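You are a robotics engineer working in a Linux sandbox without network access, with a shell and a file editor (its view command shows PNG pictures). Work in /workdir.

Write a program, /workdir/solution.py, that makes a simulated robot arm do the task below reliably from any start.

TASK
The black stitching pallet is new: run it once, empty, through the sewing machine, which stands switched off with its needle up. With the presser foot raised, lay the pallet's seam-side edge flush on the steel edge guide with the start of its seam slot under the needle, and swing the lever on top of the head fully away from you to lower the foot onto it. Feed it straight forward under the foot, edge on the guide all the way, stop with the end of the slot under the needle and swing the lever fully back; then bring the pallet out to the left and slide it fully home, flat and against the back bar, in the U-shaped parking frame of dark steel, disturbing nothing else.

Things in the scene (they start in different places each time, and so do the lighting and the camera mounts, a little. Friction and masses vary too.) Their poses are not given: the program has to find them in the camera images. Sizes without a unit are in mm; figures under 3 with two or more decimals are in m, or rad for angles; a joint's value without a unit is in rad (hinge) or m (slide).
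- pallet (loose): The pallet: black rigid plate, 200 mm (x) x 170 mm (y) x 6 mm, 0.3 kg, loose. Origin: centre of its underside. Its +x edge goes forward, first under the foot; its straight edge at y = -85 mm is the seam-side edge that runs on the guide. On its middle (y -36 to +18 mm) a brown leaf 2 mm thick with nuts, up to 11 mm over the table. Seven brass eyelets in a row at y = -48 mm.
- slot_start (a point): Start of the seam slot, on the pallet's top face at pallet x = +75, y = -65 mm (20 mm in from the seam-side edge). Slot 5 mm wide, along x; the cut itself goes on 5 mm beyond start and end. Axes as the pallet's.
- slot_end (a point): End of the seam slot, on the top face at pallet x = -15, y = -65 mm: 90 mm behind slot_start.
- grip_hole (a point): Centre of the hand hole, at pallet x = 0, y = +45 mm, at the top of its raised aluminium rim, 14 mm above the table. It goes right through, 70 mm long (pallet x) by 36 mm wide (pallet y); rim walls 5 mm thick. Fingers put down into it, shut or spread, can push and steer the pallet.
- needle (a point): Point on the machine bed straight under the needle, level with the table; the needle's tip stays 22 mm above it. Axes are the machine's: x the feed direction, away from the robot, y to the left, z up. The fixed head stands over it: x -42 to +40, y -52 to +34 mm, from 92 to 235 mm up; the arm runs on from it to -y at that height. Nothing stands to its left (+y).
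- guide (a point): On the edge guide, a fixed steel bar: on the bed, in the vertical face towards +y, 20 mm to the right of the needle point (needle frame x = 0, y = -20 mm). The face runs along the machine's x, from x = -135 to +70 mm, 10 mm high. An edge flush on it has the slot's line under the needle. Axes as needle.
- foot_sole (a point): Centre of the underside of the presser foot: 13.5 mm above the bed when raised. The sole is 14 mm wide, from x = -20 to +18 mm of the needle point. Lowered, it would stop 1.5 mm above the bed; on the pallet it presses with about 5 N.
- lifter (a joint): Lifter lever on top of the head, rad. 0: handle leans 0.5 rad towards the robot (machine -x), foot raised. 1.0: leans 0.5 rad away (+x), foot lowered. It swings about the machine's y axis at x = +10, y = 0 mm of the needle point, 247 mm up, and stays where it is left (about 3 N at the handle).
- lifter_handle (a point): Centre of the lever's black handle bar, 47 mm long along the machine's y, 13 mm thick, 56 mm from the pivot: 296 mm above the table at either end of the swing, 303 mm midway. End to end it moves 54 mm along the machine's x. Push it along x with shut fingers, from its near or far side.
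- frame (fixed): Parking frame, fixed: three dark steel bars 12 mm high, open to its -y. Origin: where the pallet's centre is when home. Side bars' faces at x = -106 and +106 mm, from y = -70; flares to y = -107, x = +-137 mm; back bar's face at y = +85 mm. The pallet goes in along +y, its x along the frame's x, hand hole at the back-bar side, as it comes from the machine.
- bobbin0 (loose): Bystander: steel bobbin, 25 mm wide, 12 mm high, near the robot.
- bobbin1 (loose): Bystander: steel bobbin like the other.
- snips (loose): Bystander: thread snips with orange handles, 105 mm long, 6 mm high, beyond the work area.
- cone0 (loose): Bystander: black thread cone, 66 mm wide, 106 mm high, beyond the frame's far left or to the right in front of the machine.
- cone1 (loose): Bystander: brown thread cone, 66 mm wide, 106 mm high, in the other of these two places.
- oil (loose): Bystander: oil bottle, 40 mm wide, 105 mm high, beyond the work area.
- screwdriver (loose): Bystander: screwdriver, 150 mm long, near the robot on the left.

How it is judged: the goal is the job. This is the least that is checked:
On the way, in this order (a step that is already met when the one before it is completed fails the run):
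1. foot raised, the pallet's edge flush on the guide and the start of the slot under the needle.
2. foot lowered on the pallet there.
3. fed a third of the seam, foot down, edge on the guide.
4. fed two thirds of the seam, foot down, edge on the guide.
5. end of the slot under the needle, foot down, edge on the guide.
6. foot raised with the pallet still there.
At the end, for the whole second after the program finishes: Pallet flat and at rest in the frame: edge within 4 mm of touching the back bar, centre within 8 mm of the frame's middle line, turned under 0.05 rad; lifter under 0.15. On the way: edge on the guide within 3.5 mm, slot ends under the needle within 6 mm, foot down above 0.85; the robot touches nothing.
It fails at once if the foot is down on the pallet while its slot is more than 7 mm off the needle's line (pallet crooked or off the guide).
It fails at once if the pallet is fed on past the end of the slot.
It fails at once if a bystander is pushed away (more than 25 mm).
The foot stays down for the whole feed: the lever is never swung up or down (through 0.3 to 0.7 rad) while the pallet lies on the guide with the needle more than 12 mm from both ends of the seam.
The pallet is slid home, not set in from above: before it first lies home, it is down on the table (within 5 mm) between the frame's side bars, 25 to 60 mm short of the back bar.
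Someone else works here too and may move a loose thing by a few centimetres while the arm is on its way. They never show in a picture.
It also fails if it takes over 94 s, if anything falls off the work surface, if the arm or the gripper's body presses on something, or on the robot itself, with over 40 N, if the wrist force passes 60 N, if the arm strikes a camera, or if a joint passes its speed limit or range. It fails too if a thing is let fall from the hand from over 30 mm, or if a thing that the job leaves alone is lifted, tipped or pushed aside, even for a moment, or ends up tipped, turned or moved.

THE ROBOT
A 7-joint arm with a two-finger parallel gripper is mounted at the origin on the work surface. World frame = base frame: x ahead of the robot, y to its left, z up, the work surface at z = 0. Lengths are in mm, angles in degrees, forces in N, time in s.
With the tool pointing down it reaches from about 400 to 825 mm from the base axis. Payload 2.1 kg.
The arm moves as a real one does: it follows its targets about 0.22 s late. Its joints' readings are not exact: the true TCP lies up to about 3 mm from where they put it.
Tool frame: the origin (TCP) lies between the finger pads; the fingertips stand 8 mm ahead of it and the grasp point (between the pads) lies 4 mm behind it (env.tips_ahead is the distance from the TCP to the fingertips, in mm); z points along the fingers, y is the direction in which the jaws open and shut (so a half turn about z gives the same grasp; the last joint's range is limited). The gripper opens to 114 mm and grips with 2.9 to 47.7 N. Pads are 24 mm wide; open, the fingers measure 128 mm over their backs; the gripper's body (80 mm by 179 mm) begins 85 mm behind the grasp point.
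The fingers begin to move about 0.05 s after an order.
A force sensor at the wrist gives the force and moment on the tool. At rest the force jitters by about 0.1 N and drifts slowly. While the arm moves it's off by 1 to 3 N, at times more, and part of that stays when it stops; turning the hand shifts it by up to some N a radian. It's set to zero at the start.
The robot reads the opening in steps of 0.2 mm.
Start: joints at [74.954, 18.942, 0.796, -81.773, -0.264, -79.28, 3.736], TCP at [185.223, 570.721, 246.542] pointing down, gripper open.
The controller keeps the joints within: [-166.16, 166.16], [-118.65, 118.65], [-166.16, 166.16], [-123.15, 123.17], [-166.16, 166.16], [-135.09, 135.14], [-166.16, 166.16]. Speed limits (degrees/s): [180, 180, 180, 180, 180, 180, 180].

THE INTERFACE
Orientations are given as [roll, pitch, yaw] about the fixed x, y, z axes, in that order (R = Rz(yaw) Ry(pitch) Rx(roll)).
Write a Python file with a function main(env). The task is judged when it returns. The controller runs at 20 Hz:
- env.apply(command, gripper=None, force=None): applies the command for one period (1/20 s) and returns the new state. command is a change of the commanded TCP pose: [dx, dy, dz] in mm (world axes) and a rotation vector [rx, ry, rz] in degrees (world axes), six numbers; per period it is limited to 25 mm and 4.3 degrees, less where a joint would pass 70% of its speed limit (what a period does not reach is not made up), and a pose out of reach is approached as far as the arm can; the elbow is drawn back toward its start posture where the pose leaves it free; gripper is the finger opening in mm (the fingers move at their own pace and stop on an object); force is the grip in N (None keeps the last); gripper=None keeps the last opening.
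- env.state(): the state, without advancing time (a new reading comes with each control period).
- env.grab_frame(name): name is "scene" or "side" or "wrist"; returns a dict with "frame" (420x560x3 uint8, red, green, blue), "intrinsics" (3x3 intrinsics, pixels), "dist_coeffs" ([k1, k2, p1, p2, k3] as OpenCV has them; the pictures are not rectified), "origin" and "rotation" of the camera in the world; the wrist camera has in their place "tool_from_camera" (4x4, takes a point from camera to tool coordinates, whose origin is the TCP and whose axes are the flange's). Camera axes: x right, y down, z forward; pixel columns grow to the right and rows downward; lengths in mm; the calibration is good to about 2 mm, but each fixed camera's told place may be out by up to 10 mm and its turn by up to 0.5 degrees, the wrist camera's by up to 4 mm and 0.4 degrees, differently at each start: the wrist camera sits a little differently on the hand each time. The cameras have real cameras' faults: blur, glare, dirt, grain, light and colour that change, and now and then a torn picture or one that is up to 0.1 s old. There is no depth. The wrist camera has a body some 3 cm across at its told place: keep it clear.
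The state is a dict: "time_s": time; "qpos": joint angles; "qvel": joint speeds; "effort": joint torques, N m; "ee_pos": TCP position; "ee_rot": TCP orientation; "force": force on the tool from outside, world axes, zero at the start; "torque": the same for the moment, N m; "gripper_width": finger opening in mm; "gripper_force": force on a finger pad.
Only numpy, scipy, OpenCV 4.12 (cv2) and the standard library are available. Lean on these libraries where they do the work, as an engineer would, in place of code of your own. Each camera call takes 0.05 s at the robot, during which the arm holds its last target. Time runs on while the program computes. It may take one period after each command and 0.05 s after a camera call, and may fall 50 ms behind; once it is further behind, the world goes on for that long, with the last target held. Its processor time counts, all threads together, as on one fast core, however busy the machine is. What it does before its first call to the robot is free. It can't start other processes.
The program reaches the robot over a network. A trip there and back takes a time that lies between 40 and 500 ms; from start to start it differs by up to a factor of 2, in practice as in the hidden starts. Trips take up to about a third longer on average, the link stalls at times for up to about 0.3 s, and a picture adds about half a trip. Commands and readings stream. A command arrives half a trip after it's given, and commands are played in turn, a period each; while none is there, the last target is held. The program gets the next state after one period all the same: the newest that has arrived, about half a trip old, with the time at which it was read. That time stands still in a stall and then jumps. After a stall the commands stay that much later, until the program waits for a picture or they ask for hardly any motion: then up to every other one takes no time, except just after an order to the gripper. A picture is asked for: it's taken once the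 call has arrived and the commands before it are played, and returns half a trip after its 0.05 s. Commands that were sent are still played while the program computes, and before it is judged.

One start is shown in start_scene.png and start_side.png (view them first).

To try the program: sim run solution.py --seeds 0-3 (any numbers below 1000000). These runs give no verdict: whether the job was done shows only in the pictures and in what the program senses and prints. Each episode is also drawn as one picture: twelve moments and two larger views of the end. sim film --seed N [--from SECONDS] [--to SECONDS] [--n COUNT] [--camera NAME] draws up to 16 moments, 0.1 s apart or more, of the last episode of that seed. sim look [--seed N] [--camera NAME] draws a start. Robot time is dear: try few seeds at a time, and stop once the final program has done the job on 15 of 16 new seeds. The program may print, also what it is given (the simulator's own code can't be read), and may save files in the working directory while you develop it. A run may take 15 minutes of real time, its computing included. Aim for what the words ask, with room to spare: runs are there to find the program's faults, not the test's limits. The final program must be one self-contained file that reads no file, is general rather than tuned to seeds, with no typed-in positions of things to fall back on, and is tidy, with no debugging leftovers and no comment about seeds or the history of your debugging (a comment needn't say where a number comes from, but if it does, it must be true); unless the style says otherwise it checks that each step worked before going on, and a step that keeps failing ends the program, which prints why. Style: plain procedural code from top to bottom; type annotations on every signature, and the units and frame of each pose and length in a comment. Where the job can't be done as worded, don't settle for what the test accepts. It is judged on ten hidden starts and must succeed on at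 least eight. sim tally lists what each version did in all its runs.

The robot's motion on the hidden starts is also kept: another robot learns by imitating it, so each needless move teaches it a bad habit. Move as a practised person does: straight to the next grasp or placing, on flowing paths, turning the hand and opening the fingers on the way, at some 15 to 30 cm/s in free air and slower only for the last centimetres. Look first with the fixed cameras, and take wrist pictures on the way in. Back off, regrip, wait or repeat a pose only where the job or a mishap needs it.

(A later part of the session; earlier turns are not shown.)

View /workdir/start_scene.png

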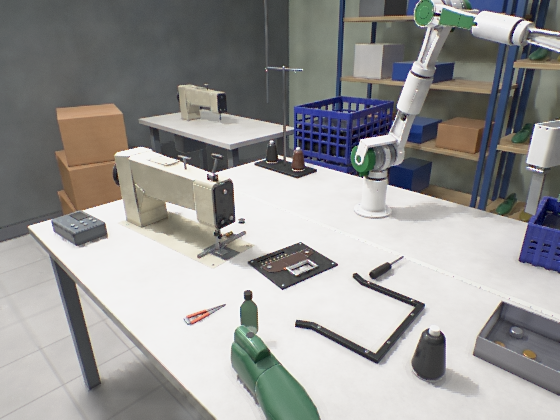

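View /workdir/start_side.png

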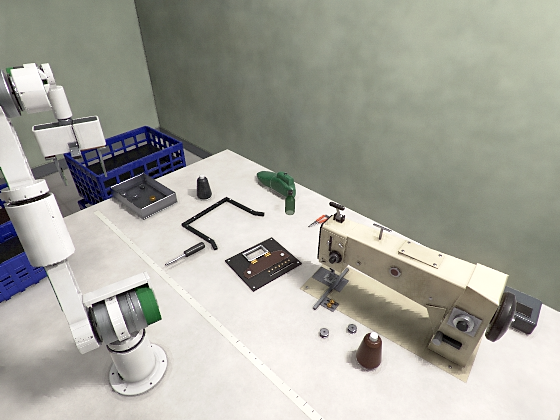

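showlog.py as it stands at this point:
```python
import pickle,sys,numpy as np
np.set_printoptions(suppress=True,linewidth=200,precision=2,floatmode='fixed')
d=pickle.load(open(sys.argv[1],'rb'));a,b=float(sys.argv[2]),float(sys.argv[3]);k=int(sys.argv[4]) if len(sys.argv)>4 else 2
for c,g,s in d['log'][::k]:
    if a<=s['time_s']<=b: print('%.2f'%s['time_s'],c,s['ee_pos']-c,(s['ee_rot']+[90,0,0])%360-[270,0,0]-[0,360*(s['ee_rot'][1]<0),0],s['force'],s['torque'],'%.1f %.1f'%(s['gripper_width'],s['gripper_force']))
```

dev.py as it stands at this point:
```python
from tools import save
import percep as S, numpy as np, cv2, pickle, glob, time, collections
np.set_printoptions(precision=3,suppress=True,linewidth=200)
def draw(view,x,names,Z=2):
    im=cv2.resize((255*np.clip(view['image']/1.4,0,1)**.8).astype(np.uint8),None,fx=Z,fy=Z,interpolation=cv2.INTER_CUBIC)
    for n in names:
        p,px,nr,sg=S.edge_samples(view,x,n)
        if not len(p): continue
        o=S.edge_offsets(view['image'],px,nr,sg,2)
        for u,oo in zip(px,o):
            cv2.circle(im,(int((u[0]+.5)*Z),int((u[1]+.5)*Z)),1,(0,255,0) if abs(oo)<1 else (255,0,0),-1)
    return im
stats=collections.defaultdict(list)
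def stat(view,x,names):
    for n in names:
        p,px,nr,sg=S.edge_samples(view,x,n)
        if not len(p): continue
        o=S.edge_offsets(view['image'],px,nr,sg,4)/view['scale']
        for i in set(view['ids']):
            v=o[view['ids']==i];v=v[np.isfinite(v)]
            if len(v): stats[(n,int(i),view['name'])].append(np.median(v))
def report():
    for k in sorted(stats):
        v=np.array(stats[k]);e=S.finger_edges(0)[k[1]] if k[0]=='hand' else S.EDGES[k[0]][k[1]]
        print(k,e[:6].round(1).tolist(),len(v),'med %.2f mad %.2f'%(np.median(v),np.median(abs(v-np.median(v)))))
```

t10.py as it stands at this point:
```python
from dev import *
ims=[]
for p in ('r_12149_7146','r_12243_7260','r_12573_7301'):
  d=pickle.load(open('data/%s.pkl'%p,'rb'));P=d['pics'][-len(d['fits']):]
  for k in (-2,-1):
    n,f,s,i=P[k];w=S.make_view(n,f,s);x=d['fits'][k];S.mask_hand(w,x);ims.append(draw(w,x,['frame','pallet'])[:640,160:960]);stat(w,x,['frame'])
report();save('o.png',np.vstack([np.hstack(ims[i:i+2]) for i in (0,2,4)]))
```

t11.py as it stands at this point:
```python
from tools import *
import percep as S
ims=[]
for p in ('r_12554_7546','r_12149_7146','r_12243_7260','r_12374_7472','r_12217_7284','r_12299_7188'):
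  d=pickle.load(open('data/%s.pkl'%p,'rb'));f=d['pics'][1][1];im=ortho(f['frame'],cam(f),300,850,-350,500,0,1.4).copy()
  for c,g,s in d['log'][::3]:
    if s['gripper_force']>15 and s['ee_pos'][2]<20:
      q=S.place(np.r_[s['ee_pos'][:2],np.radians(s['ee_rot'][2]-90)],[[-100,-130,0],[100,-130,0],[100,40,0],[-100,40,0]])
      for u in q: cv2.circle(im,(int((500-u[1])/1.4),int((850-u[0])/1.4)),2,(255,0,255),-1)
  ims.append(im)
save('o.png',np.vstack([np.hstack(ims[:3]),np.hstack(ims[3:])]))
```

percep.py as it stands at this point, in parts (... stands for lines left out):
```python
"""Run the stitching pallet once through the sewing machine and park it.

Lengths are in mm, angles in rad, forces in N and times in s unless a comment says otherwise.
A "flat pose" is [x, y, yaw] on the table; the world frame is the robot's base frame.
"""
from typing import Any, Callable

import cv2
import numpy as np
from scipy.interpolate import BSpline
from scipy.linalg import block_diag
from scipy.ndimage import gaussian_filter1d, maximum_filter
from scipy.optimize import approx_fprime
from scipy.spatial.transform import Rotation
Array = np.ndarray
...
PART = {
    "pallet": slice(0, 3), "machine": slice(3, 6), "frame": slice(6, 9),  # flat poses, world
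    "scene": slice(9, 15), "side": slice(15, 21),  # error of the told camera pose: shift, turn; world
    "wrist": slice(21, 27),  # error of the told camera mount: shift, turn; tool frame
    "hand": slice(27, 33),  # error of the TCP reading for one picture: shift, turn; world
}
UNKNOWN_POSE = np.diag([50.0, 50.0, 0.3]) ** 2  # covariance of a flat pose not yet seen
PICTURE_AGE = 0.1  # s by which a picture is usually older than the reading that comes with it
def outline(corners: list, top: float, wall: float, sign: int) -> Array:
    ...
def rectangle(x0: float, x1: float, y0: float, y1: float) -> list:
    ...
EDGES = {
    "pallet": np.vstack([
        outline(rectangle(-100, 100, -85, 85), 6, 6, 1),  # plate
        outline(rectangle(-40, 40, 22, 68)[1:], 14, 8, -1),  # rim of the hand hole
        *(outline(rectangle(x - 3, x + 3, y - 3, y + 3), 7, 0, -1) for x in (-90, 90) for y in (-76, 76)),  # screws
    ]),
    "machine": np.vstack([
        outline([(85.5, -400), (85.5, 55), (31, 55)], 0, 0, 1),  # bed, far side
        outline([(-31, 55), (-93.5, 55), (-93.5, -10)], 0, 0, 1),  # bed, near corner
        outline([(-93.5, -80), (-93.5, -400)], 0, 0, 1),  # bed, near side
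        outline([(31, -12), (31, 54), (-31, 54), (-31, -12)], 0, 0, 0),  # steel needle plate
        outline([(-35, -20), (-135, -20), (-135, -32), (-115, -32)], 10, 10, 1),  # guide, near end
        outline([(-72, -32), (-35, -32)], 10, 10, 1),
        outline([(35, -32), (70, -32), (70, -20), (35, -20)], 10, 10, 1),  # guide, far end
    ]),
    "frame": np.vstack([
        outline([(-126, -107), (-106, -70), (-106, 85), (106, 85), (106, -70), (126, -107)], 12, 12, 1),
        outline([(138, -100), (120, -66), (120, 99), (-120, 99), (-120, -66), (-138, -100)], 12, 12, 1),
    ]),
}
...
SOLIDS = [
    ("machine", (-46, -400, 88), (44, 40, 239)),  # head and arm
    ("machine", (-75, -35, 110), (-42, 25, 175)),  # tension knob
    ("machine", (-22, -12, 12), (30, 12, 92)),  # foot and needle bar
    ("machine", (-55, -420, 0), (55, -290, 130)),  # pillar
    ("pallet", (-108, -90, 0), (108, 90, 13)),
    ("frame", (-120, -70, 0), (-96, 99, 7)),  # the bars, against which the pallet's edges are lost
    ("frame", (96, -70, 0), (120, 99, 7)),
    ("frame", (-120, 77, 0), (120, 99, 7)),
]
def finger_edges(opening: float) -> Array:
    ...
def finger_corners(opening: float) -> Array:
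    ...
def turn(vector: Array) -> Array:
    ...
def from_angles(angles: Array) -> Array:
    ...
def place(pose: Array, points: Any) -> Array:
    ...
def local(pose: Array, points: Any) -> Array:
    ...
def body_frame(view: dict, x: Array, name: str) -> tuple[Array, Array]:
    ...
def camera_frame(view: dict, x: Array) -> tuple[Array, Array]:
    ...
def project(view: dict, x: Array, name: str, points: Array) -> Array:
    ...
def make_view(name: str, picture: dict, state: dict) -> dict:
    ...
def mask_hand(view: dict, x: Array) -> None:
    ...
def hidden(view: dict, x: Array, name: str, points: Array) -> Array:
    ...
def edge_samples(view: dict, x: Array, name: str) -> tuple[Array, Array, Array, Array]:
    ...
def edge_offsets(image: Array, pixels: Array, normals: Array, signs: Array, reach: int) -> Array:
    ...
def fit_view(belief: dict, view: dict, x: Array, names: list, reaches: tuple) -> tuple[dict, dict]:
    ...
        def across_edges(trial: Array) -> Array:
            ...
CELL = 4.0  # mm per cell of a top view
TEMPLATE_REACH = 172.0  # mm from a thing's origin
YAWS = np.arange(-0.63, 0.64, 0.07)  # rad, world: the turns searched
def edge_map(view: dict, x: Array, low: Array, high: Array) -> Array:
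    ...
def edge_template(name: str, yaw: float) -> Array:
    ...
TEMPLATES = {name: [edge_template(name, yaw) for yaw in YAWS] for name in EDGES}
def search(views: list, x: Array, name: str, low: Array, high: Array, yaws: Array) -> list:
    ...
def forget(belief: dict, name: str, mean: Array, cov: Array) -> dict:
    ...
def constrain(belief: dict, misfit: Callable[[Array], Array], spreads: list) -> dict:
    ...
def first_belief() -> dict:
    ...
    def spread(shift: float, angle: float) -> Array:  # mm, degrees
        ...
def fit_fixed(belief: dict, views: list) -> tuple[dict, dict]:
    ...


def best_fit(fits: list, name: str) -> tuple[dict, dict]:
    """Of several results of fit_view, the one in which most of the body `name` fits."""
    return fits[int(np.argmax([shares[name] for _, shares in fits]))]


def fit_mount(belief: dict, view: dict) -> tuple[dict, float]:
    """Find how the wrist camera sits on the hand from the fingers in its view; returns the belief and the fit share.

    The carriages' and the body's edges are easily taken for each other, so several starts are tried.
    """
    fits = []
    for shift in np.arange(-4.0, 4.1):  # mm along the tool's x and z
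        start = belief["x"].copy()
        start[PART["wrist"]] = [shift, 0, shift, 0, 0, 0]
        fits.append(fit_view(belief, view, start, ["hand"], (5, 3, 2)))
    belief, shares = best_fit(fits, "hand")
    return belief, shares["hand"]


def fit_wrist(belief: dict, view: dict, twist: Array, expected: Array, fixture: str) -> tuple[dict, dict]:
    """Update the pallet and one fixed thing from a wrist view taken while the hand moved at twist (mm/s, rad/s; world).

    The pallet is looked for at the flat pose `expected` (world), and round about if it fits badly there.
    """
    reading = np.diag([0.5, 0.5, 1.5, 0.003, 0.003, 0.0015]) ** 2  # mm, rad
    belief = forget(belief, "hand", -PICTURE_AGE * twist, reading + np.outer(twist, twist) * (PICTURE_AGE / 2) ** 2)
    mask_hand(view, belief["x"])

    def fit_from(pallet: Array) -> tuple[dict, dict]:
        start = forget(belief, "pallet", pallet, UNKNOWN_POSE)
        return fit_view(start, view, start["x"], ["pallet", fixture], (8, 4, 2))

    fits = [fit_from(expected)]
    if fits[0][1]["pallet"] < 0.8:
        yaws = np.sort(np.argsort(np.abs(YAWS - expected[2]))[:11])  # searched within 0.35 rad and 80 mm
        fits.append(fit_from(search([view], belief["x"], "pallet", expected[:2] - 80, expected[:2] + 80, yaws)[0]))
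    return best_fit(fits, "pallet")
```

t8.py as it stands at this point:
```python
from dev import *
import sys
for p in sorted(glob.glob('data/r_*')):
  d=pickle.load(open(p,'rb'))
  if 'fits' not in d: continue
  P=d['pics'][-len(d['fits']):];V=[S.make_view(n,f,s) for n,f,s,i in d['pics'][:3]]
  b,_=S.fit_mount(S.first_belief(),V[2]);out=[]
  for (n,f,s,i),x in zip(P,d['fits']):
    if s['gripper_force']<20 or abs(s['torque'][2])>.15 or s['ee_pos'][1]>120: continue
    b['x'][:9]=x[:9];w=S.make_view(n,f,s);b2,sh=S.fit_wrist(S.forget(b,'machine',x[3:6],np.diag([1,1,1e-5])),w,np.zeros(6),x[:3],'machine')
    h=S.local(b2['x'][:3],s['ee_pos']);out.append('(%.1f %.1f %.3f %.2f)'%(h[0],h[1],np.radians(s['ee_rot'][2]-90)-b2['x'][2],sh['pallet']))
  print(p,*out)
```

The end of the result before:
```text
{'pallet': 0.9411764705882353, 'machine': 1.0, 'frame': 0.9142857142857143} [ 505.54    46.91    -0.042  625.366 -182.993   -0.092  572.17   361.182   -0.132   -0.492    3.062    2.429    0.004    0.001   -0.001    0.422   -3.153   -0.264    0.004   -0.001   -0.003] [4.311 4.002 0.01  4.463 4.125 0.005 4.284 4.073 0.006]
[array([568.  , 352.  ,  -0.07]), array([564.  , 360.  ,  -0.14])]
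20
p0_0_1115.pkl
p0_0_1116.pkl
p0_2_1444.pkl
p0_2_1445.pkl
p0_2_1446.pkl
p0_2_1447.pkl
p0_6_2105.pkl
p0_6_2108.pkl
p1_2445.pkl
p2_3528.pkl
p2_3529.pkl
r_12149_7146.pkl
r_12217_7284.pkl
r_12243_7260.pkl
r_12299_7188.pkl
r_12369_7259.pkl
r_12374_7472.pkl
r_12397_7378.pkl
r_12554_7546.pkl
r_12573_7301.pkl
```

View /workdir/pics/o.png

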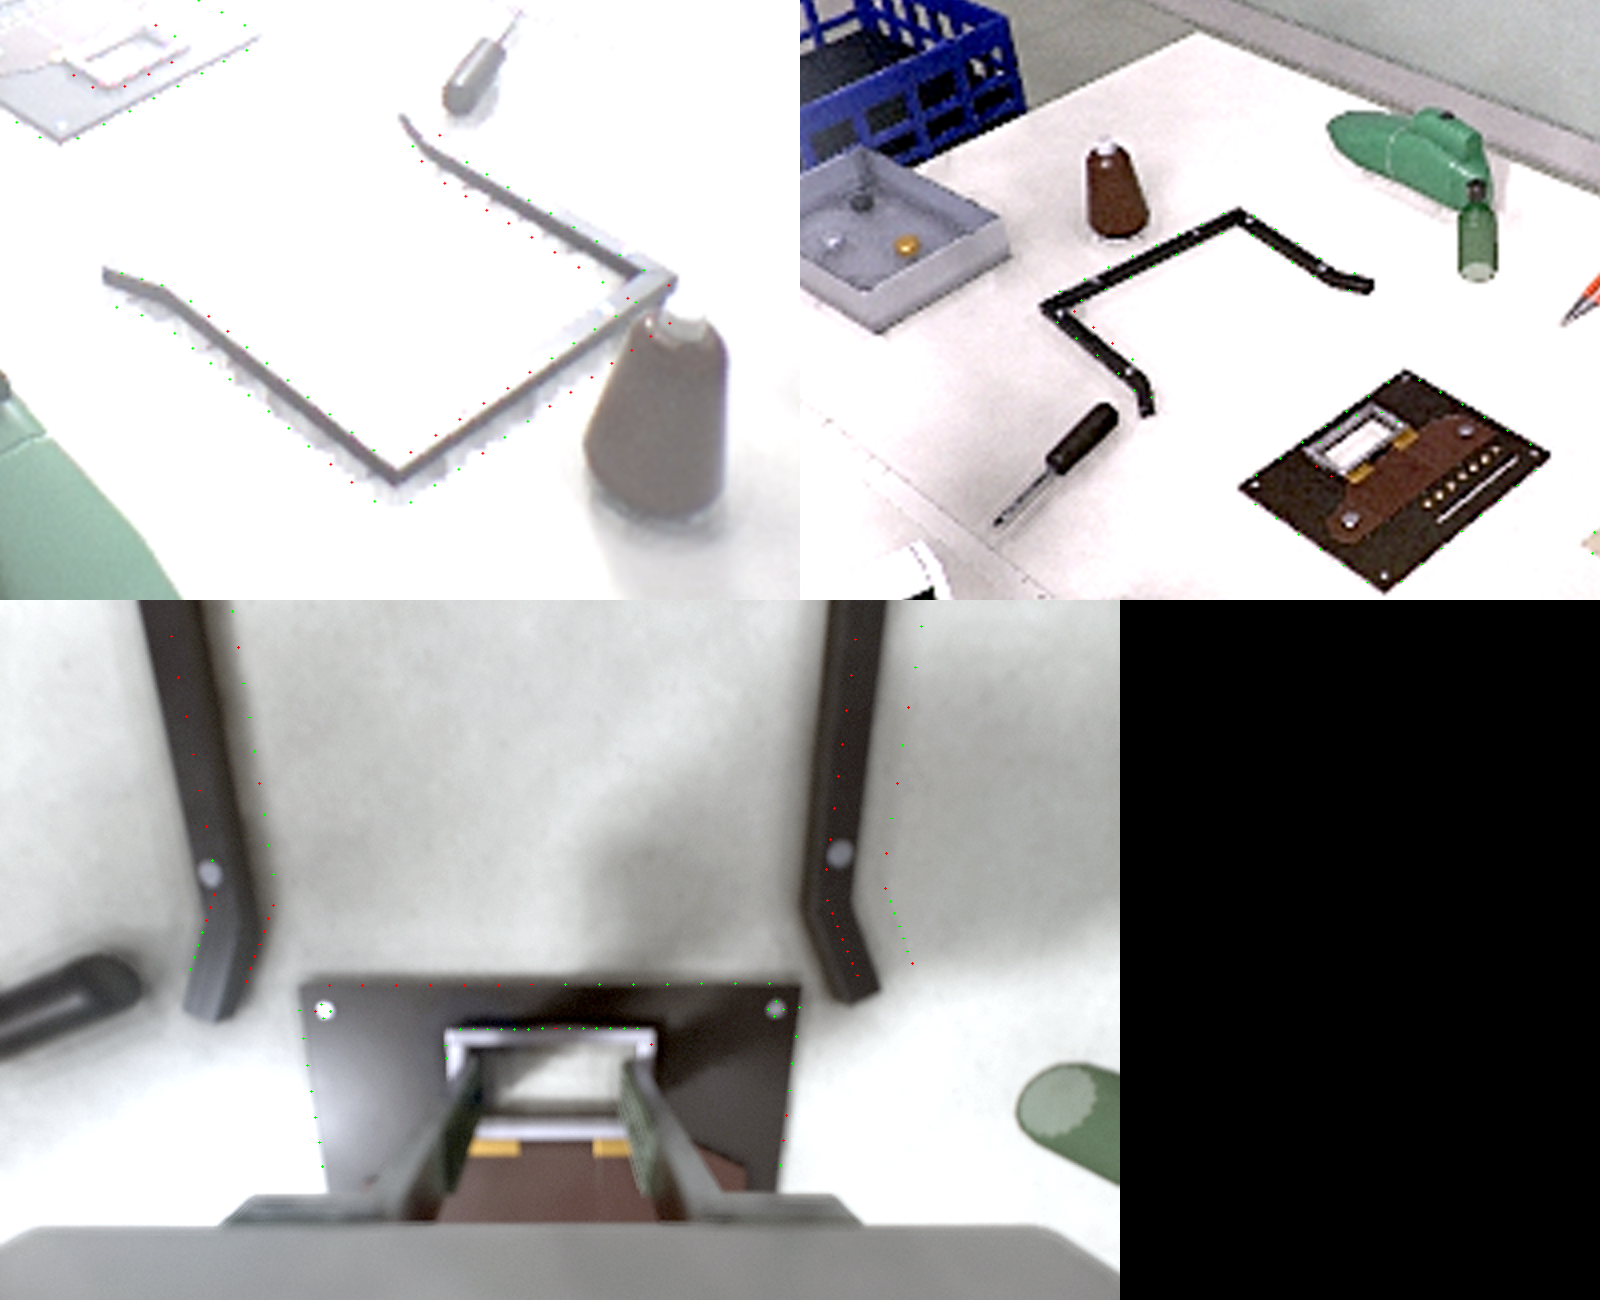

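```bash
cd /workdir && sim run devrun.py --seeds 205
```

```text
seed 205: ran (32.33 s, 0.92 s of it while the program computed)
  peaks (forces smoothed over 0.04 s; joint_speed as a share of its limit): {'wrist_N': 26.32, 'joint_speed': 0.23}; upsets: ['pallet was moved 21 mm at 3.7 s']
  printed:
    survey [1.   0.97 1.   0.71] [ 499.633   24.132   -0.258  622.645 -187.954   -0.103  531.911  354.721    0.032] [-0.89 -1.25 -2.58]
    look 4.08 [0.88 0.84] [ 497.401    4.867   -0.261  623.897 -188.269   -0.105  533.23   354.582    0.032] hand [-1.5  5.5  5.1] v [ 25. -94. -92.]
    look 5.21 [0.92 0.  ] [ 496.717    5.724   -0.26   623.994 -188.119   -0.105  533.306  354.703    0.032] hand [1.4 0.2 4.5] v [ -31.   -5. -105.]
    spread 6.26 56.446 [ 1.  -0.7  0.8] [511.07  49.17  13.42]
    look 6.43 [0.94 0.  ] [ 496.226    5.689   -0.252  624.003 -187.959   -0.105  533.309  354.839    0.032] hand [ 0.  -0.  -2.4] v [-0.  0.  0.]
    hold [ 3.5007 45.8025 -0.0071] in machine [-147.323  179.226   -0.147]
    push the edge guide 8.08 -0.61 [-0.6  2.  -1.1] [0.78 0.17 0.09]
    look 8.21 [0.85 0.1 ] [ 553.437 -114.572   -0.102  623.865 -185.635   -0.104  532.928  356.672    0.032] hand [-0.1 -0.1 -3.4] v [ 1.  0. -1.]
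    hold [ 4.3895 45.8061 -0.0076] in machine [-77.395  63.404   0.002]
    along 8.56 [-76.812  64.888  -0.002] [-3.7  4.1  2.9]
    look 10.93 [0.91 0.5 ] [ 556.011 -114.354   -0.103  623.773 -186.624   -0.101  532.569  355.549    0.033] hand [-0.   0.6 -1.8] v [ 1. -7.  1.]
    Pallet at the needle: +0.3 mm along the seam, +0.0 mm across it, turned -0.001 rad.
    push the lever's end 12.22 2.55 [-5.4  0.1 -2.9] [ 0.07  1.26 -0.03]
    Lever swung away: stop felt +2.5 mm from where it should be.
    look 14.1 [0.93 0.7 ] [ 554.586 -114.729   -0.103  626.049 -186.877   -0.101  534.412  355.077    0.034] hand [0.8 0.4 6.9] v [ -13.   -7. -129.]
    spread 15.15 56.446 [ 0.5 -0.4  0.4] [562.27 -70.57  13.44]
    look 15.32 [0.96 0.  ] [ 554.575 -114.844   -0.097  626.05  -186.854   -0.101  534.41   355.095    0.034] hand [ 0.1  0.  -2. ] v [-1. -0.  0.]
    hold [ 3.2365 44.7421  0.0009] in machine [-78.345  64.467   0.004]
      feed [-78.77   64.569   0.005] [ 4.9 -1.  -1.5] [-0.11 -1.44  0.26] 0.1 0.6 13.69 [179.62   0.22]
      feed [-78.836  64.58    0.006] [ 3.7 -1.  -2.2] [-0.21 -0.98  0.12] 0.1 0.6 13.98 [179.77   0.06]
      feed [-78.358  64.483   0.004] [-5.3  4.   6.2] [ 1.02  0.72 -0.01] 0.9 0.6 14.96 [-179.42   -0.35]
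      feed [-71.862  66.205  -0.005] [-17.6   8.8  17.4] [ 1.61  1.95 -0.6 ] 5.2 2.8 14.9 [-178.71   -0.6 ]
      feed [-53.923  65.937  -0.002] [-13.2   7.5   9.1] [ 1.28  1.46 -0.51] 8.7 5.5 14.88 [-178.89   -0.56]
      feed [-36.426  65.834  -0.001] [-7.9  6.   0.5] [ 1.11  1.16 -0.49] 9.7 5.46 15.07 [-178.94   -0.56]
      feed [-21.003  65.693  -0.002] [-7.   5.2 -1. ] [ 1.06  1.04 -0.53] 9.3 4.69 15.25 [-179.02   -0.56]
      feed [-7.46  65.455 -0.003] [-7.   4.8 -0.6] [ 0.98  0.92 -0.56] 8.9 3.77 14.87 [-179.07   -0.55]
      feed [ 2.807 65.256 -0.003] [-7.5  5.2  0.1] [ 0.95  0.86 -0.6 ] 8.8 2.91 14.54 [-179.11   -0.53]
    look 17.64 [0.96 0.  ] [ 642.059 -122.256   -0.123  626.059 -186.839   -0.101  534.412  355.103    0.034] hand [-0.2  0.  -2.2] v [ 2. -0. -0.]
    hold [ 3.9504 44.0257  0.0201] in machine [ 9.435 65.863 -0.023]
    along 17.64 [ 9.435 65.863 -0.023] [-8.9  5.4  3.2]
    along 18.14 [13.747 65.766 -0.023] [-8.7  5.4  3.4]
    look 20.92 [0.95 0.2 ] [ 648.653 -122.695   -0.125  626.049 -186.804   -0.101  534.394  355.126    0.034] hand [ 0.   0.9 -0.2] v [  0. -10.  -0.]
    Pallet at the needle: +1.1 mm along the seam, +1.1 mm across it, turned -0.024 rad.
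    push the lever's end 22.12 0.02 [ 7.2 -0.  -2.8] [-0.   -1.72  0.07]
    Lever swung back: stop felt +0.0 mm from where it should be.
    look 23.89 [0.98 0.  ] [ 647.596 -122.823   -0.125  626.051 -186.799   -0.1    534.389  355.124    0.034] hand [0.1 0.4 7.2] v [  -2.   -6. -129.]
    spread 24.94 56.446 [ 1.  -0.2  0.5] [654.03 -78.49  13.49]
    look 25.11 [0.94 0.  ] [ 645.669 -122.42    -0.117  626.05  -186.814   -0.1    534.389  355.112    0.034] hand [-0.  -0.1 -1.5] v [0. 1. 0.]
    hold [ 3.1612 44.7276 -0.0062] in machine [13.06  66.037 -0.017]
    look 27.43 [0.79 0.82] [ 539.259  167.595    0.03   626.024 -186.835   -0.101  531.621  353.539    0.041] hand [ 0.9 -9.7 -2.2] v [-12. 129.  -1.]
    push the frame's back bar 29.33 2.42 [ 0.7 -1.1 -1.5] [-0.2  -0.21 -0.08]
    look 31.01 [0.85 0.  ] [ 531.642  356.542    0.033  626.025 -186.828   -0.101  531.624  353.543    0.041] hand [ 0.4 -0.  -2.1] v [-3.  0.  9.]
    Back bar felt +2.4 mm from where it should be. Pallet in the frame: +0.1 mm off the middle, +0.6 mm from the bar, turned -0.008 rad.
    The pallet has been run through the machine and is parked.
    /workdir/data/r_12194_7120.pkl
seed 205 drawn, picture: /workdir/pics/film_41_205.png
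1 run
```

```bash
cd /workdir && python showlog.py data/r_12194_7120.pkl 14.7 19 2; echo; python showlog.py data/r_12369_7259.pkl 15.0 18.4 3
cat > t10.py <<'E'
from dev import *
import sys
ims=[]
for p in sorted(glob.glob('data/r_*.pkl')):
    d=pickle.load(open(p,'rb'))
    n,f,s,i=d['pics'][2];w=S.make_view(n,f,s)
    b,sh=S.fit_mount(S.first_belief(),w);print(p,round(sh,2),b['x'][21:27],np.sqrt(np.diag(b['cov']))[21:27])
    if p==sys.argv[1]:
        ims.append(draw(w,b['x'],['hand'])[380:])
        for k in (6,7):
            n,f,s,i=d['pics'][-len(d['fits']):][k];w=S.make_view(n,f,s);x=d['fits'][k];a=draw(w,x,['hand']);S.mask_hand(w,x)
            ims.append(np.maximum(a,draw(w,x,['pallet']))[300:760])
save('o.png',np.vstack(ims))
E
python t10.py data/r_12194_7120.pkl
```

View /workdir/pics/o.png

```text
14.70 [559.20 -69.97  13.00] [ 0.10 -0.02  6.79] [ 0.02 -0.01 84.01] [-0.03 -0.27 -0.15] [-0.00  0.02 -0.00] 40.1 0.0
14.80 [559.20 -69.97  13.00] [-0.01  0.00  2.87] [ 0.02 -0.01 84.01] [-0.43 -0.21  0.13] [-0.01  0.01  0.00] 40.1 0.0
14.90 [559.20 -69.97  13.00] [ 0.08 -0.01  1.22] [-0.00 -0.01 84.01] [-0.08 -0.44  0.13] [-0.00  0.01  0.00] 40.1 0.0
15.00 [559.20 -69.97  13.00] [ 0.13 -0.01  0.58] [-0.01 -0.01 84.01] [-0.23 -0.07  0.20] [-0.01  0.01 -0.00] 42.9 0.0
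15.10 [559.20 -69.97  13.00] [ 3.02 -0.29  0.42] [-0.51 -0.01 84.20] [ 0.81 -0.45 -0.09] [-0.11 -0.46  0.01] 54.6 1.7
15.20 [559.20 -69.97  14.04] [ 3.07 -0.61 -0.59] [-0.53 -0.01 84.48] [ 1.44 -0.22  0.28] [-0.03 -0.63  0.12] 56.4 40.0
15.43 [560.25 -70.62  14.26] [ 1.66  0.06 -0.64] [-0.43  0.19 84.55] [ 5.02 -1.05 -1.91] [-0.15 -1.41  0.24] 56.4 39.9
15.53 [562.51 -72.14  14.74] [-0.88  1.68 -1.05] [-0.38  0.22 84.60] [ 4.84 -0.89 -1.40] [-0.11 -1.44  0.26] 56.4 39.9
15.62 [566.45 -74.40  15.57] [-4.86  3.95 -1.77] [-0.34  0.21 84.62] [ 4.67 -1.03 -2.43] [-0.17 -1.32  0.18] 56.4 39.9
15.72 [572.37 -76.59  15.64] [-10.83   6.15  -1.66] [-0.23  0.06 84.64] [ 2.79 -0.88 -1.80] [-0.21 -0.98  0.12] 56.4 39.9
15.82 [579.23 -77.39  15.64] [-17.60   6.88  -1.41] [ 0.01 -0.23 84.65] [-2.35  2.51  3.02] [ 0.40 -0.29  0.08] 56.4 40.0
15.93 [586.74 -78.15  15.64] [-24.66   7.54  -0.68] [ 0.58 -0.35 84.54] [-9.74  5.63 10.58] [ 1.02  0.72 -0.01] 56.4 40.2
16.02 [595.26 -79.01  16.28] [-31.44   8.69  -0.79] [ 1.12 -0.49 84.11] [-17.40   8.49  18.02] [ 1.63  1.78 -0.36] 56.4 40.4
16.12 [604.55 -79.94  17.84] [-35.40  10.33  -2.93] [ 1.29 -0.60 83.98] [-17.54   8.93  16.53] [ 1.61  1.95 -0.60] 56.4 40.2
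16.23 [613.33 -80.83  19.47] [-35.42  10.29  -4.68] [ 1.17 -0.59 84.04] [-14.74   8.09  11.45] [ 1.44  1.70 -0.58] 56.4 40.2
16.32 [621.65 -81.67  20.68] [-34.82  10.01  -5.80] [ 1.11 -0.56 84.17] [-11.49   6.89   6.41] [ 1.28  1.46 -0.51] 56.4 40.0
16.43 [629.31 -82.44  20.85] [-33.35   9.72  -5.91] [ 1.05 -0.55 84.26] [-8.28  6.56  1.40] [ 1.15  1.20 -0.48] 56.4 40.0
16.52 [636.23 -83.14  20.84] [-32.05   9.63  -5.77] [ 1.06 -0.56 84.23] [-7.63  5.50 -0.76] [ 1.11  1.16 -0.49] 56.4 39.9
16.62 [642.85 -83.81  20.47] [-30.84   9.51  -5.28] [ 1.03 -0.56 84.23] [-7.22  5.69 -0.44] [ 1.07  1.11 -0.50] 56.4 39.9
16.73 [648.86 -84.42  19.99] [-29.32   9.21  -4.74] [ 0.98 -0.56 84.20] [-6.95  5.00 -1.11] [ 1.06  1.04 -0.53] 56.4 39.9
16.82 [653.71 -84.91  19.46] [-27.24   8.91  -4.37] [ 0.97 -0.56 84.14] [-7.05  4.95 -0.40] [ 1.03  1.00 -0.57] 56.4 39.9
16.93 [657.50 -85.29  19.00] [-24.47   8.48  -4.13] [ 0.93 -0.55 84.14] [-6.82  4.67 -0.96] [ 0.98  0.92 -0.56] 56.4 39.9
17.02 [660.17 -85.56  18.54] [-21.58   8.10  -3.88] [ 0.92 -0.54 84.11] [-7.30  5.44 -0.35] [ 0.97  0.89 -0.58] 56.4 39.9
17.12 [661.76 -85.72  18.10] [-18.51   7.68  -3.56] [ 0.89 -0.53 84.11] [-7.58  5.08  0.78] [ 0.95  0.86 -0.60] 56.4 39.9
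17.23 [662.40 -85.78  17.79] [-15.60   7.28  -3.35] [ 0.86 -0.52 84.11] [-8.11  5.20  1.55] [ 0.95  0.84 -0.60] 56.4 39.9
17.32 [662.40 -85.78  17.60] [-13.14   6.97  -3.24] [ 0.84 -0.52 84.11] [-8.42  5.89  1.93] [ 0.95  0.82 -0.59] 56.4 39.9
17.43 [662.40 -85.78  17.47] [-11.86   6.82  -3.14] [ 0.84 -0.52 84.09] [-8.65  5.33  2.98] [ 0.95  0.85 -0.61] 56.4 40.0
17.52 [662.40 -85.78  17.42] [-11.29   6.76  -3.13] [ 0.83 -0.52 84.09] [-8.80  5.39  3.31] [ 0.97  0.87 -0.61] 56.4 40.0
17.74 [665.11 -86.06  17.47] [-13.63   6.99  -3.21] [ 0.83 -0.52 84.08] [-9.10  5.51  3.65] [ 0.98  0.88 -0.62] 56.4 40.0
17.84 [666.94 -86.24  17.55] [-15.19   7.16  -3.27] [ 0.84 -0.52 84.07] [-9.49  5.65  3.92] [ 0.98  0.92 -0.62] 56.4 40.0
17.94 [666.94 -86.24  17.64] [-13.52   6.96  -3.38] [ 0.82 -0.51 84.06] [-8.68  5.25  3.50] [ 0.95  0.88 -0.62] 56.4 40.0
18.04 [666.94 -86.24  17.71] [-11.99   6.76  -3.48] [ 0.80 -0.51 84.06] [-8.89  5.36  3.45] [ 0.94  0.85 -0.63] 56.4 40.0
18.14 [666.94 -86.24  17.76] [-11.25   6.66  -3.53] [ 0.80 -0.51 84.06] [-8.41  5.55  3.39] [ 0.94  0.83 -0.63] 56.4 40.0
18.24 [659.44 -81.80  15.18] [-3.44  2.18 -0.92] [ 0.81 -0.51 84.06] [-8.63  5.34  2.79] [ 0.94  0.83 -0.63] 56.4 39.9
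18.34 [655.69 -79.58  14.89] [ 0.32 -0.04 -0.62] [ 0.84 -0.50 84.03] [-7.76  5.46  3.72] [ 0.95  0.54 -0.47] 56.4 40.0
18.44 [655.69 -79.58  14.95] [ 0.41  0.05 -0.91] [ 0.76 -0.32 83.94] [-5.66  2.83  5.36] [ 0.41  0.04 -0.16] 56.4 40.1
18.54 [655.69 -79.58  15.12] [ 0.33  0.09 -1.32] [ 0.53 -0.20 83.92] [-1.82  1.31  4.29] [ 0.24 -0.25  0.01] 56.4 40.1
18.64 [655.69 -79.58  14.24] [ 0.30  0.10 -0.42] [ 0.34 -0.14 83.92] [1.69 0.72 3.28] [0.30 0.15 0.02] 56.4 40.1
18.74 [655.69 -79.58  14.24] [ 0.27  0.12 -0.38] [ 0.22 -0.10 83.94] [3.27 0.41 2.97] [0.35 0.35 0.01] 56.4 31.3
18.84 [655.70 -79.58  15.99] [-0.11 -1.31 -3.30] [ 0.07  0.00 83.81] [ 0.13 -0.26  0.21] [-0.01  0.00  0.00] 48.1 0.0
18.94 [655.75 -79.60  23.85] [ -0.84  -2.49 -11.05] [ 0.10  0.02 83.71] [ 0.52 -0.58 -0.03] [-0.00  0.01  0.02] 35.2 0.0

15.05 [555.50 -69.05  13.00] [ 0.04 -0.02  1.20] [ 0.00 -0.01 84.83] [-0.43 -0.33 -0.12] [ 0.01 -0.00  0.00] 40.1 0.0
15.20 [555.50 -69.05  13.00] [ 0.12 -0.01  0.42] [-0.02 -0.01 84.83] [-0.37  0.07  0.03] [ 0.00 -0.01 -0.00] 48.3 0.0
15.35 [555.50 -69.05  13.90] [ 0.34 -0.04 -0.61] [-0.05 -0.00 84.84] [ 0.37 -0.17  0.82] [ 0.02  0.07 -0.01] 56.4 40.0
15.62 [558.04 -70.68  14.44] [-2.22  1.60 -1.15] [-0.06 -0.01 84.84] [ 0.71 -0.25  0.60] [ 0.01  0.11 -0.01] 56.4 40.0
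15.78 [564.13 -74.18  15.50] [-8.31  5.10 -2.21] [-0.07 -0.02 84.86] [ 0.71 -0.11  0.90] [ 0.01  0.11 -0.15] 56.4 40.0
15.93 [574.71 -75.83  15.50] [-19.09   6.47  -2.03] [ 0.20 -0.15 85.05] [-6.86  3.41  4.12] [ 0.64  0.54 -0.35] 56.4 40.1
16.07 [587.21 -76.97  15.85] [-27.06   6.77  -2.13] [ 0.40 -0.26 85.26] [-9.79  5.45  5.44] [ 0.89  1.09 -0.40] 56.4 40.1
16.23 [599.91 -78.12  16.57] [-28.95   6.91  -2.96] [ 0.32 -0.31 85.30] [-9.32  4.93  4.72] [ 0.88  1.05 -0.46] 56.4 40.1
16.38 [611.59 -79.19  16.88] [-28.08   6.89  -3.31] [ 0.27 -0.33 85.32] [-8.39  4.19  2.27] [ 0.82  0.91 -0.54] 56.4 40.0
16.52 [622.58 -80.19  16.80] [-26.85   6.81  -3.24] [ 0.26 -0.33 85.32] [-7.74  4.24  1.09] [ 0.78  0.81 -0.56] 56.4 40.0
16.68 [633.10 -81.15  16.50] [-25.81   6.76  -2.99] [ 0.25 -0.33 85.32] [-7.15  4.84  0.36] [ 0.77  0.75 -0.56] 56.4 40.0
16.82 [641.52 -81.92  16.07] [-23.12   6.57  -2.66] [ 0.21 -0.33 85.32] [-6.65  3.93  0.73] [ 0.74  0.71 -0.57] 56.4 40.0
16.98 [647.14 -82.43  15.65] [-18.76   6.21  -2.37] [ 0.16 -0.33 85.32] [-6.94  3.95  1.09] [ 0.73  0.66 -0.58] 56.4 40.0
17.12 [650.10 -82.70  15.58] [-14.13   5.83  -2.39] [ 0.13 -0.33 85.32] [-7.62  4.46  2.19] [ 0.75  0.66 -0.58] 56.4 40.0
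17.27 [650.78 -82.76  15.58] [-9.83  5.43 -2.44] [ 0.12 -0.33 85.31] [-8.13  4.23  2.77] [ 0.76  0.69 -0.58] 56.4 40.0
17.43 [650.78 -82.76  15.58] [-7.41  5.23 -2.46] [ 0.12 -0.33 85.31] [-7.88  4.16  2.32] [ 0.75  0.68 -0.59] 56.4 40.0
17.75 [647.50 -80.19  14.65] [-3.20  2.57 -1.53] [ 0.12 -0.33 85.31] [-8.00  4.11  2.75] [ 0.75  0.69 -0.59] 56.4 40.0
17.90 [644.22 -77.62  13.72] [ 0.10  0.01 -0.58] [ 0.14 -0.32 85.30] [-6.89  4.26  2.08] [ 0.73  0.31 -0.46] 56.4 40.0
18.05 [644.22 -77.62  13.72] [ 0.17  0.08 -0.51] [ 0.15 -0.14 85.25] [-5.41  1.32  0.78] [ 0.15  0.17 -0.28] 56.4 40.0
18.20 [644.22 -77.62  13.12] [0.16 0.07 0.01] [ 0.13 -0.09 85.23] [-4.55  1.35  2.15] [ 0.14 -0.09 -0.16] 56.4 40.0
18.35 [644.22 -77.62  14.89] [ 2.41 -0.81 -1.94] [-0.28  0.02 85.32] [-0.80  0.15  0.09] [-0.00 -0.00 -0.00] 48.1 0.0
data/r_12149_7146.pkl 0.86 [-1.49   0.756  1.389 -0.001 -0.001  0.001] [0.398 0.61  0.239 0.003 0.003 0.002]
data/r_12194_7120.pkl 0.71 [-0.886 -1.248 -2.584  0.    -0.001  0.001] [0.448 0.619 0.281 0.003 0.003 0.002]
data/r_12217_7284.pkl 0.93 [ 0.102 -1.135  1.82  -0.002  0.     0.003] [0.395 0.607 0.215 0.003 0.003 0.002]
data/r_12243_7260.pkl 0.92 [-1.373 -1.278  3.428 -0.002 -0.002  0.003] [0.398 0.609 0.226 0.003 0.003 0.002]
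data/r_12299_7188.pkl 0.74 [-3.964 -1.006 -0.738  0.001 -0.003 -0.002] [0.396 0.611 0.268 0.003 0.003 0.002]
data/r_12369_7259.pkl 0.94 [-0.648 -0.525 -2.461  0.    -0.002 -0.   ] [0.407 0.618 0.252 0.003 0.003 0.002]
data/r_12374_7472.pkl 0.93 [-2.434 -0.247 -1.958 -0.002 -0.002  0.003] [0.401 0.618 0.261 0.003 0.003 0.002]
data/r_12397_7378.pkl 0.96 [ 0.973 -0.27   0.573  0.003 -0.001 -0.003] [0.401 0.615 0.227 0.003 0.003 0.002]
data/r_12554_7546.pkl 0.96 [-0.144 -0.353  1.908 -0.002 -0.     0.003] [0.392 0.606 0.218 0.003 0.003 0.002]
data/r_12573_7301.pkl 0.99 [-0.749  1.284  1.726  0.003 -0.001 -0.004] [0.406 0.61  0.236 0.003 0.003 0.002]
```

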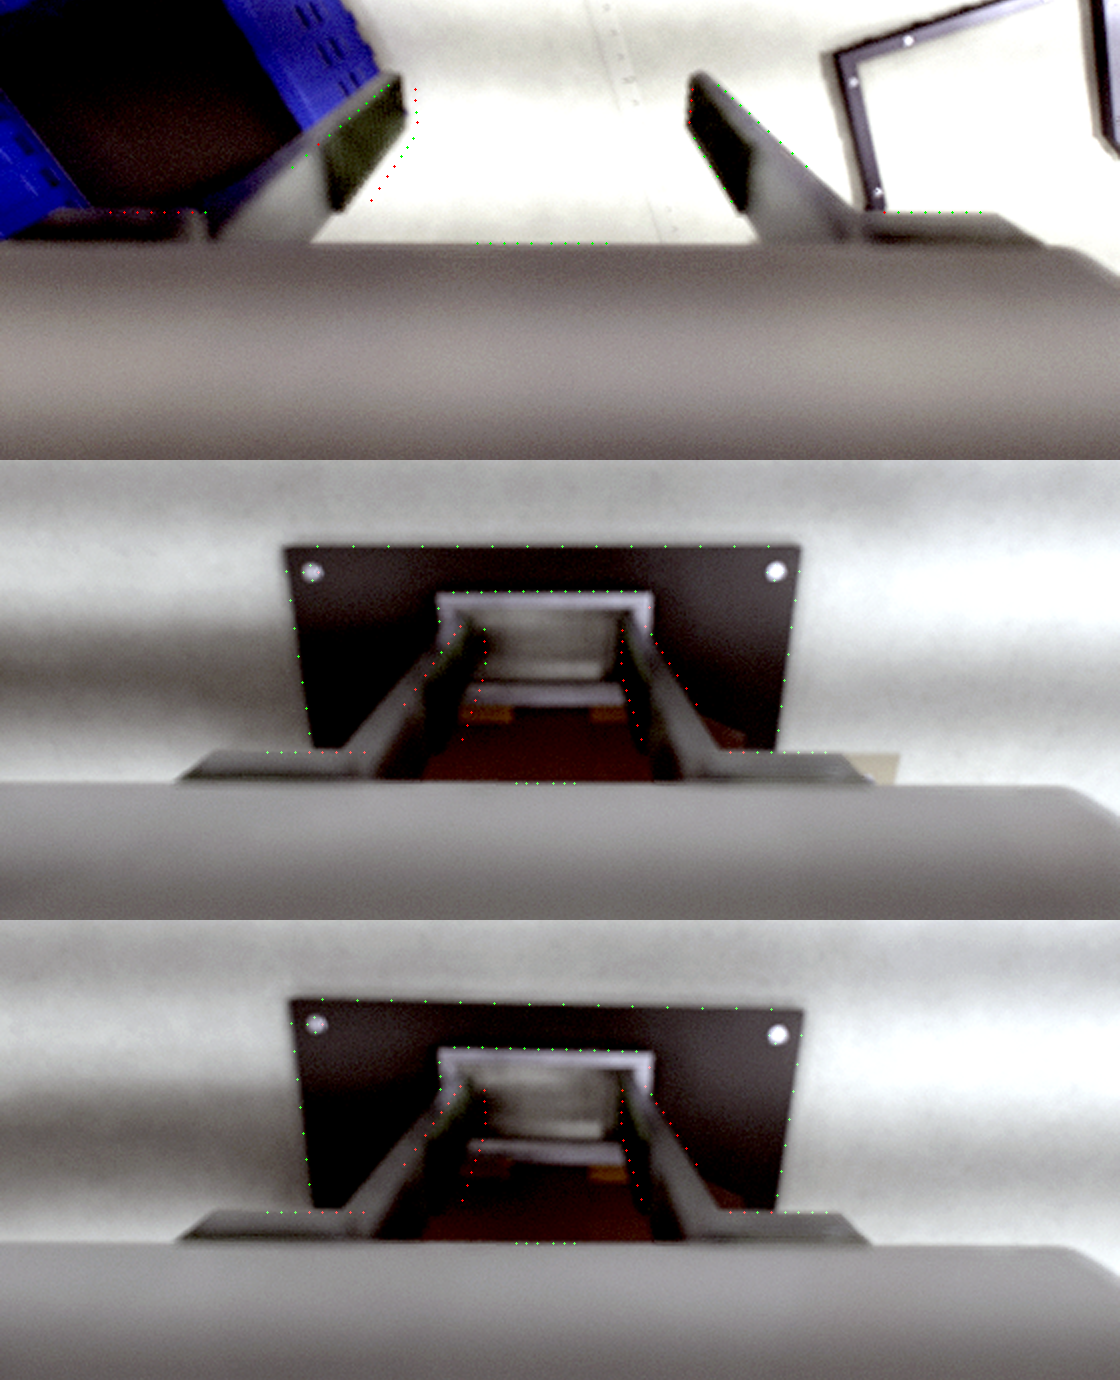

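```bash
cd /workdir && cp percep.py percep_v2.py && cp motion.py motion_v2.py && python - <<'E'
s=open('percep.py').read()
a=s.index('def fit_mount'); 
new='''def fit_mount(belief: dict, view: dict) -> tuple[dict, float]:
    """Find how the wrist camera sits on the hand from the fingers in its view; returns the belief and the fit share.

    The fingers' edges lie close together and are easily taken for each other, so several starts are tried.
    """
    fits = []
    for shift, sideways in product(np.arange(-4.0, 4.1), (-3.5, 0.0, 3.5)):  # mm along the tool's x and z, and its y
        start = belief["x"].copy()
        start[PART["wrist"]] = [shift, sideways, shift, 0, 0, 0]
        fits.append(fit_view(belief, view, start, ["hand"], (5, 3, 2)))
    belief, shares = best_fit(fits, "hand")
    return belief, shares["hand"]


def fit_wrist(belief: dict, view: dict, twist: Array, expected: Array, fixture: str, needed: bool) -> tuple[dict, dict]:
    """Update the pallet and one fixed thing from a wrist view taken while the hand moved at twist (mm/s, rad/s; world).

    The pallet is looked for at the flat pose `expected` (world), and round about if it fits badly there;
    so is the fixed thing, if it is needed.
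    """
    reading = np.diag([0.5, 0.5, 1.5, 0.003, 0.003, 0.0015]) ** 2  # mm, rad
    belief = forget(belief, "hand", -PICTURE_AGE * twist, reading + np.outer(twist, twist) * (PICTURE_AGE / 2) ** 2)
    belief = forget(belief, "pallet", expected, UNKNOWN_POSE)
    mask_hand(view, belief["x"])
    start = belief["x"].copy()
    fit = fit_view(belief, view, start, ["pallet", fixture], (8, 4, 2))
    for name, reach, turns in [("pallet", 80, 11), (fixture, 28, 1)][:1 + needed]:  # reach in mm, steps of YAWS
        if fit[1][name] < 0.8:
            near = belief["x"][PART[name]]
            yaws = np.sort(np.argsort(np.abs(YAWS - near[2]))[:turns])
            found = search([view], belief["x"], name, near[:2] - reach, near[:2] + reach, yaws)[0]
            start[PART["pallet"]] = fit[0]["x"][PART["pallet"]]
            start[PART[name]] = found if turns > 1 else [*found[:2], near[2]]
            fit = best_fit([fit, fit_view(belief, view, start, ["pallet", fixture], (8, 4, 2))], name)
    return fit
'''
tail=s[a:]; print(tail[tail.index('return best_fit(fits, "pallet")'):])
s=s[:a]+new+'\n\n'
s=s.replace('from typing import Any','from itertools import product\nfrom typing import Any')
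open('percep.py','w').write(s)
E
head -5 motion.py
cat > t11.py <<'E'
from dev import *
rng=np.random.default_rng(0)
for p in sorted(glob.glob('data/r_*.pkl')):
    d=pickle.load(open(p,'rb'))
    V=[S.make_view(n,f,s) for n,f,s,i in d['pics'][:3]]
    b,sh=S.fit_fixed(S.first_belief(),V[:2]);t=time.process_time();b,s2=S.fit_mount(b,V[2]);t=time.process_time()-t
    print(p,round(s2,2),b['x'][21:24],'t %.2f'%t)
    P=d['pics'][-len(d['fits']):]
    fk=[k for k,(n,f,s,i) in enumerate(P) if s['ee_pos'][1]>150 and s['gripper_width']>50 and k>5]
    for k,fx in [(0,'machine')]+[(k,'frame') for k in fk[:1]]:
        n,f,s,i=P[k];x=d['fits'][k];tw=-x[27:33]/0.1;R=[]
        for j in range(10):
            w=S.make_view(n,f,s);bb={'x':b['x'].copy(),'cov':b['cov']}
            m=x[S.PART[fx]]+(rng.uniform(-1,1,3)*[16,12,.015] if j else 0)
            if fx=='frame': bb=S.forget(bb,fx,m,np.diag([10,6,.012])**2)
            else: bb['x'][S.PART[fx]]=m
            t=time.process_time();r,sh=S.fit_wrist(bb,w,tw,x[:3],fx,True);t=time.process_time()-t
            R.append([*(r['x'][S.PART[fx]]-x[S.PART[fx]]),sh[fx],sh['pallet'],t])
        R=np.array(R);print('   ',fx,'first',R[0],'min',R.min(0),'max',R.max(0))
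E
python t11.py
```

```text
return best_fit(fits, "pallet")



# ---------------------------------------------------------------- moving
# A "hand pose" is [x, y, z, yaw, tilt]: the TCP in the world (mm), the direction in which the jaws
# open (rad from world x, the camera on its left), and the fingers' lean away from the camera (rad).
data/r_12149_7146.pkl 0.86 [-1.49   0.756  1.389] t 0.21
    machine first [ 0.585 -1.303 -0.     0.946  0.987  0.017] min [-1.161 -4.633 -0.014  0.892  0.987  0.017] max [2.294 1.309 0.012 1.    0.987 0.019]
    frame first [-0.542 -0.646  0.002  0.621  0.944  0.037] min [-8.246 -2.465 -0.015  0.446  0.944  0.034] max [-0.477  6.931  0.004  0.621  0.944  0.038]
data/r_12194_7120.pkl 0.95 [-4.557  1.878  2.433] t 0.21
    machine first [ 2.286 -2.895 -0.001  0.833  0.89   0.017] min [ 0.97  -4.735 -0.013  0.778  0.89   0.016] max [ 3.805 -0.392  0.013  0.889  0.89   0.036]
    frame first [1.358 2.103 0.003 0.763 0.788 0.069] min [  0.818 -20.763  -0.006   0.469   0.788   0.054] max [1.911 5.086 0.01  0.8   0.788 0.074]
data/r_12217_7284.pkl 0.95 [ 0.098 -1.134  1.823] t 0.23
Traceback (most recent call last):
  File "/workdir/t11.py", line 8, in <module>
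    P=d['pics'][-len(d['fits']):]
                     ~^^^^^^^^
KeyError: 'fits'
```

```bash
cd /workdir && python - <<'E'
s=open('percep.py').read()
a=s.index('def fit_wrist'); 
new='''def fit_wrist(belief: dict, view: dict, twist: Array, expected: Array, fixture: str, needed: bool) -> tuple[dict, dict]:
    """Update the pallet and one fixed thing from a wrist view taken while the hand moved at twist (mm/s, rad/s; world).

    The pallet is looked for at the flat pose `expected` (world), and round about if it fits badly there;
    so is the fixed thing, if it is needed.
    """
    reading = np.diag([0.5, 0.5, 1.5, 0.003, 0.003, 0.0015]) ** 2  # mm, rad
    belief = forget(belief, "hand", -PICTURE_AGE * twist, reading + np.outer(twist, twist) * (PICTURE_AGE / 2) ** 2)
    mask_hand(view, belief["x"])

    def fit_from(pallet: Array, fixed: Array) -> tuple[dict, dict]:  # flat poses, world
        prior = forget(belief, "pallet", pallet, UNKNOWN_POSE)
        start = prior["x"].copy()
        start[PART[fixture]] = fixed
        return fit_view(prior, view, start, ["pallet", fixture], (8, 4, 2))

    fixed = belief["x"][PART[fixture]]
    fits = [fit_from(expected, fixed)]
    if fits[0][1]["pallet"] < 0.8:
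        yaws = np.sort(np.argsort(np.abs(YAWS - expected[2]))[:11])  # searched within 0.35 rad and 80 mm
        rough = search([view], belief["x"], "pallet", expected[:2] - 80, expected[:2] + 80, yaws)[0]
        fits.append(fit_from(rough, fixed))
    fit = best_fit(fits, "pallet")
    if needed and fit[1][fixture] < 0.8:
        rough = fit_view(belief, view, belief["x"], [fixture], (24, 12))[0]["x"][PART[fixture]]
        fit = best_fit([fit, fit_from(fit[0]["x"][PART["pallet"]], rough)], fixture)
    return fit
'''
s=s[:a]+new+'\n\n'
open('percep.py','w').write(s)
t=open('t11.py').read()
t=t.replace("    P=d['pics'][-len","    if 'fits' not in d: continue\n    P=d['pics'][-len").replace('range(10)','range(16)')
open('t11.py','w').write(t)
E
python t11.py
```

```text
data/r_12149_7146.pkl 0.86 [-1.49   0.756  1.389] t 0.19
    machine first [ 0.585 -1.303 -0.     0.946  0.987  0.015] min [-1.161 -4.633 -0.014  0.892  0.987  0.015] max [2.294 1.366 0.012 1.    0.987 0.017]
    frame first [-0.542 -0.646  0.002  0.621  0.944  0.036] min [-8.428 -8.43  -0.025  0.41   0.944  0.035] max [-0.314  7.82   0.004  0.621  0.944  0.039]
data/r_12194_7120.pkl 0.95 [-4.557  1.878  2.433] t 0.20
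    machine first [ 2.286 -2.895 -0.001  0.833  0.89   0.016] min [ 0.41  -4.77  -0.016  0.806  0.89   0.015] max [3.485 0.207 0.012 0.917 0.89  0.039]
    frame first [1.358 2.103 0.003 0.763 0.788 0.071] min [-11.73   -1.284  -0.027   0.316   0.788   0.063] max [ 1.937 15.517  0.066  0.817  0.788  0.072]
data/r_12217_7284.pkl 0.95 [ 0.098 -1.134  1.823] t 0.19
data/r_12243_7260.pkl 0.92 [-1.371 -1.28   3.426] t 0.20
    machine first [-0.259 -0.937  0.001  0.977  0.883  0.015] min [-1.57  -4.345 -0.009  0.977  0.883  0.014] max [1.161 1.808 0.014 1.    0.896 0.016]
    frame first [ 0.115 -0.368 -0.     0.544  0.875  0.034] min [ -0.802 -11.993  -0.006   0.3     0.714   0.034] max [9.727 9.495 0.035 0.579 0.893 0.039]
data/r_12299_7188.pkl 0.74 [-3.965 -1.006 -0.739] t 0.20
data/r_12369_7259.pkl 0.94 [-0.65  -0.525 -2.459] t 0.20
    machine first [-0.189 -0.816 -0.     1.     0.63   0.05 ] min [-1.438 -3.08  -0.013  1.     0.58   0.047] max [1.348 1.11  0.012 1.    0.63  0.051]
    frame first [-10.929  -8.126   0.019   0.774   0.778   0.069] min [-11.293 -12.136  -0.006   0.344   0.704   0.048] max [-2.218 -3.812  0.02   0.803  0.778  0.07 ]
data/r_12374_7472.pkl 0.94 [-2.436 -0.244 -1.955] t 0.19
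data/r_12397_7378.pkl 0.96 [ 0.978 -0.271  0.57 ] t 0.19
data/r_12554_7546.pkl 0.96 [-0.144 -0.353  1.908] t 0.19
    machine first [0.    0.724 0.    0.85  0.84  0.015] min [-1.684 -2.374 -0.011  0.825  0.84   0.013] max [1.229 4.042 0.013 0.875 0.84  0.016]
    frame first [-0.033 -0.557 -0.     0.695  0.764  0.065] min [ -0.624 -11.008  -0.001   0.339   0.764   0.065] max [1.161 4.14  0.038 0.78  0.764 0.07 ]
data/r_12573_7301.pkl 0.99 [-0.749  1.284  1.726] t 0.19
    machine first [ 0.054 -0.207 -0.001  0.846  0.81   0.015] min [-1.263 -1.799 -0.014  0.821  0.798  0.015] max [1.342 1.928 0.008 0.872 0.833 0.048]
    frame first [-0.257 -0.65   0.002  0.78   0.8    0.035] min [-0.912 -3.961  0.002  0.491  0.782  0.034] max [0.04  7.431 0.031 0.78  0.8   0.068]
```

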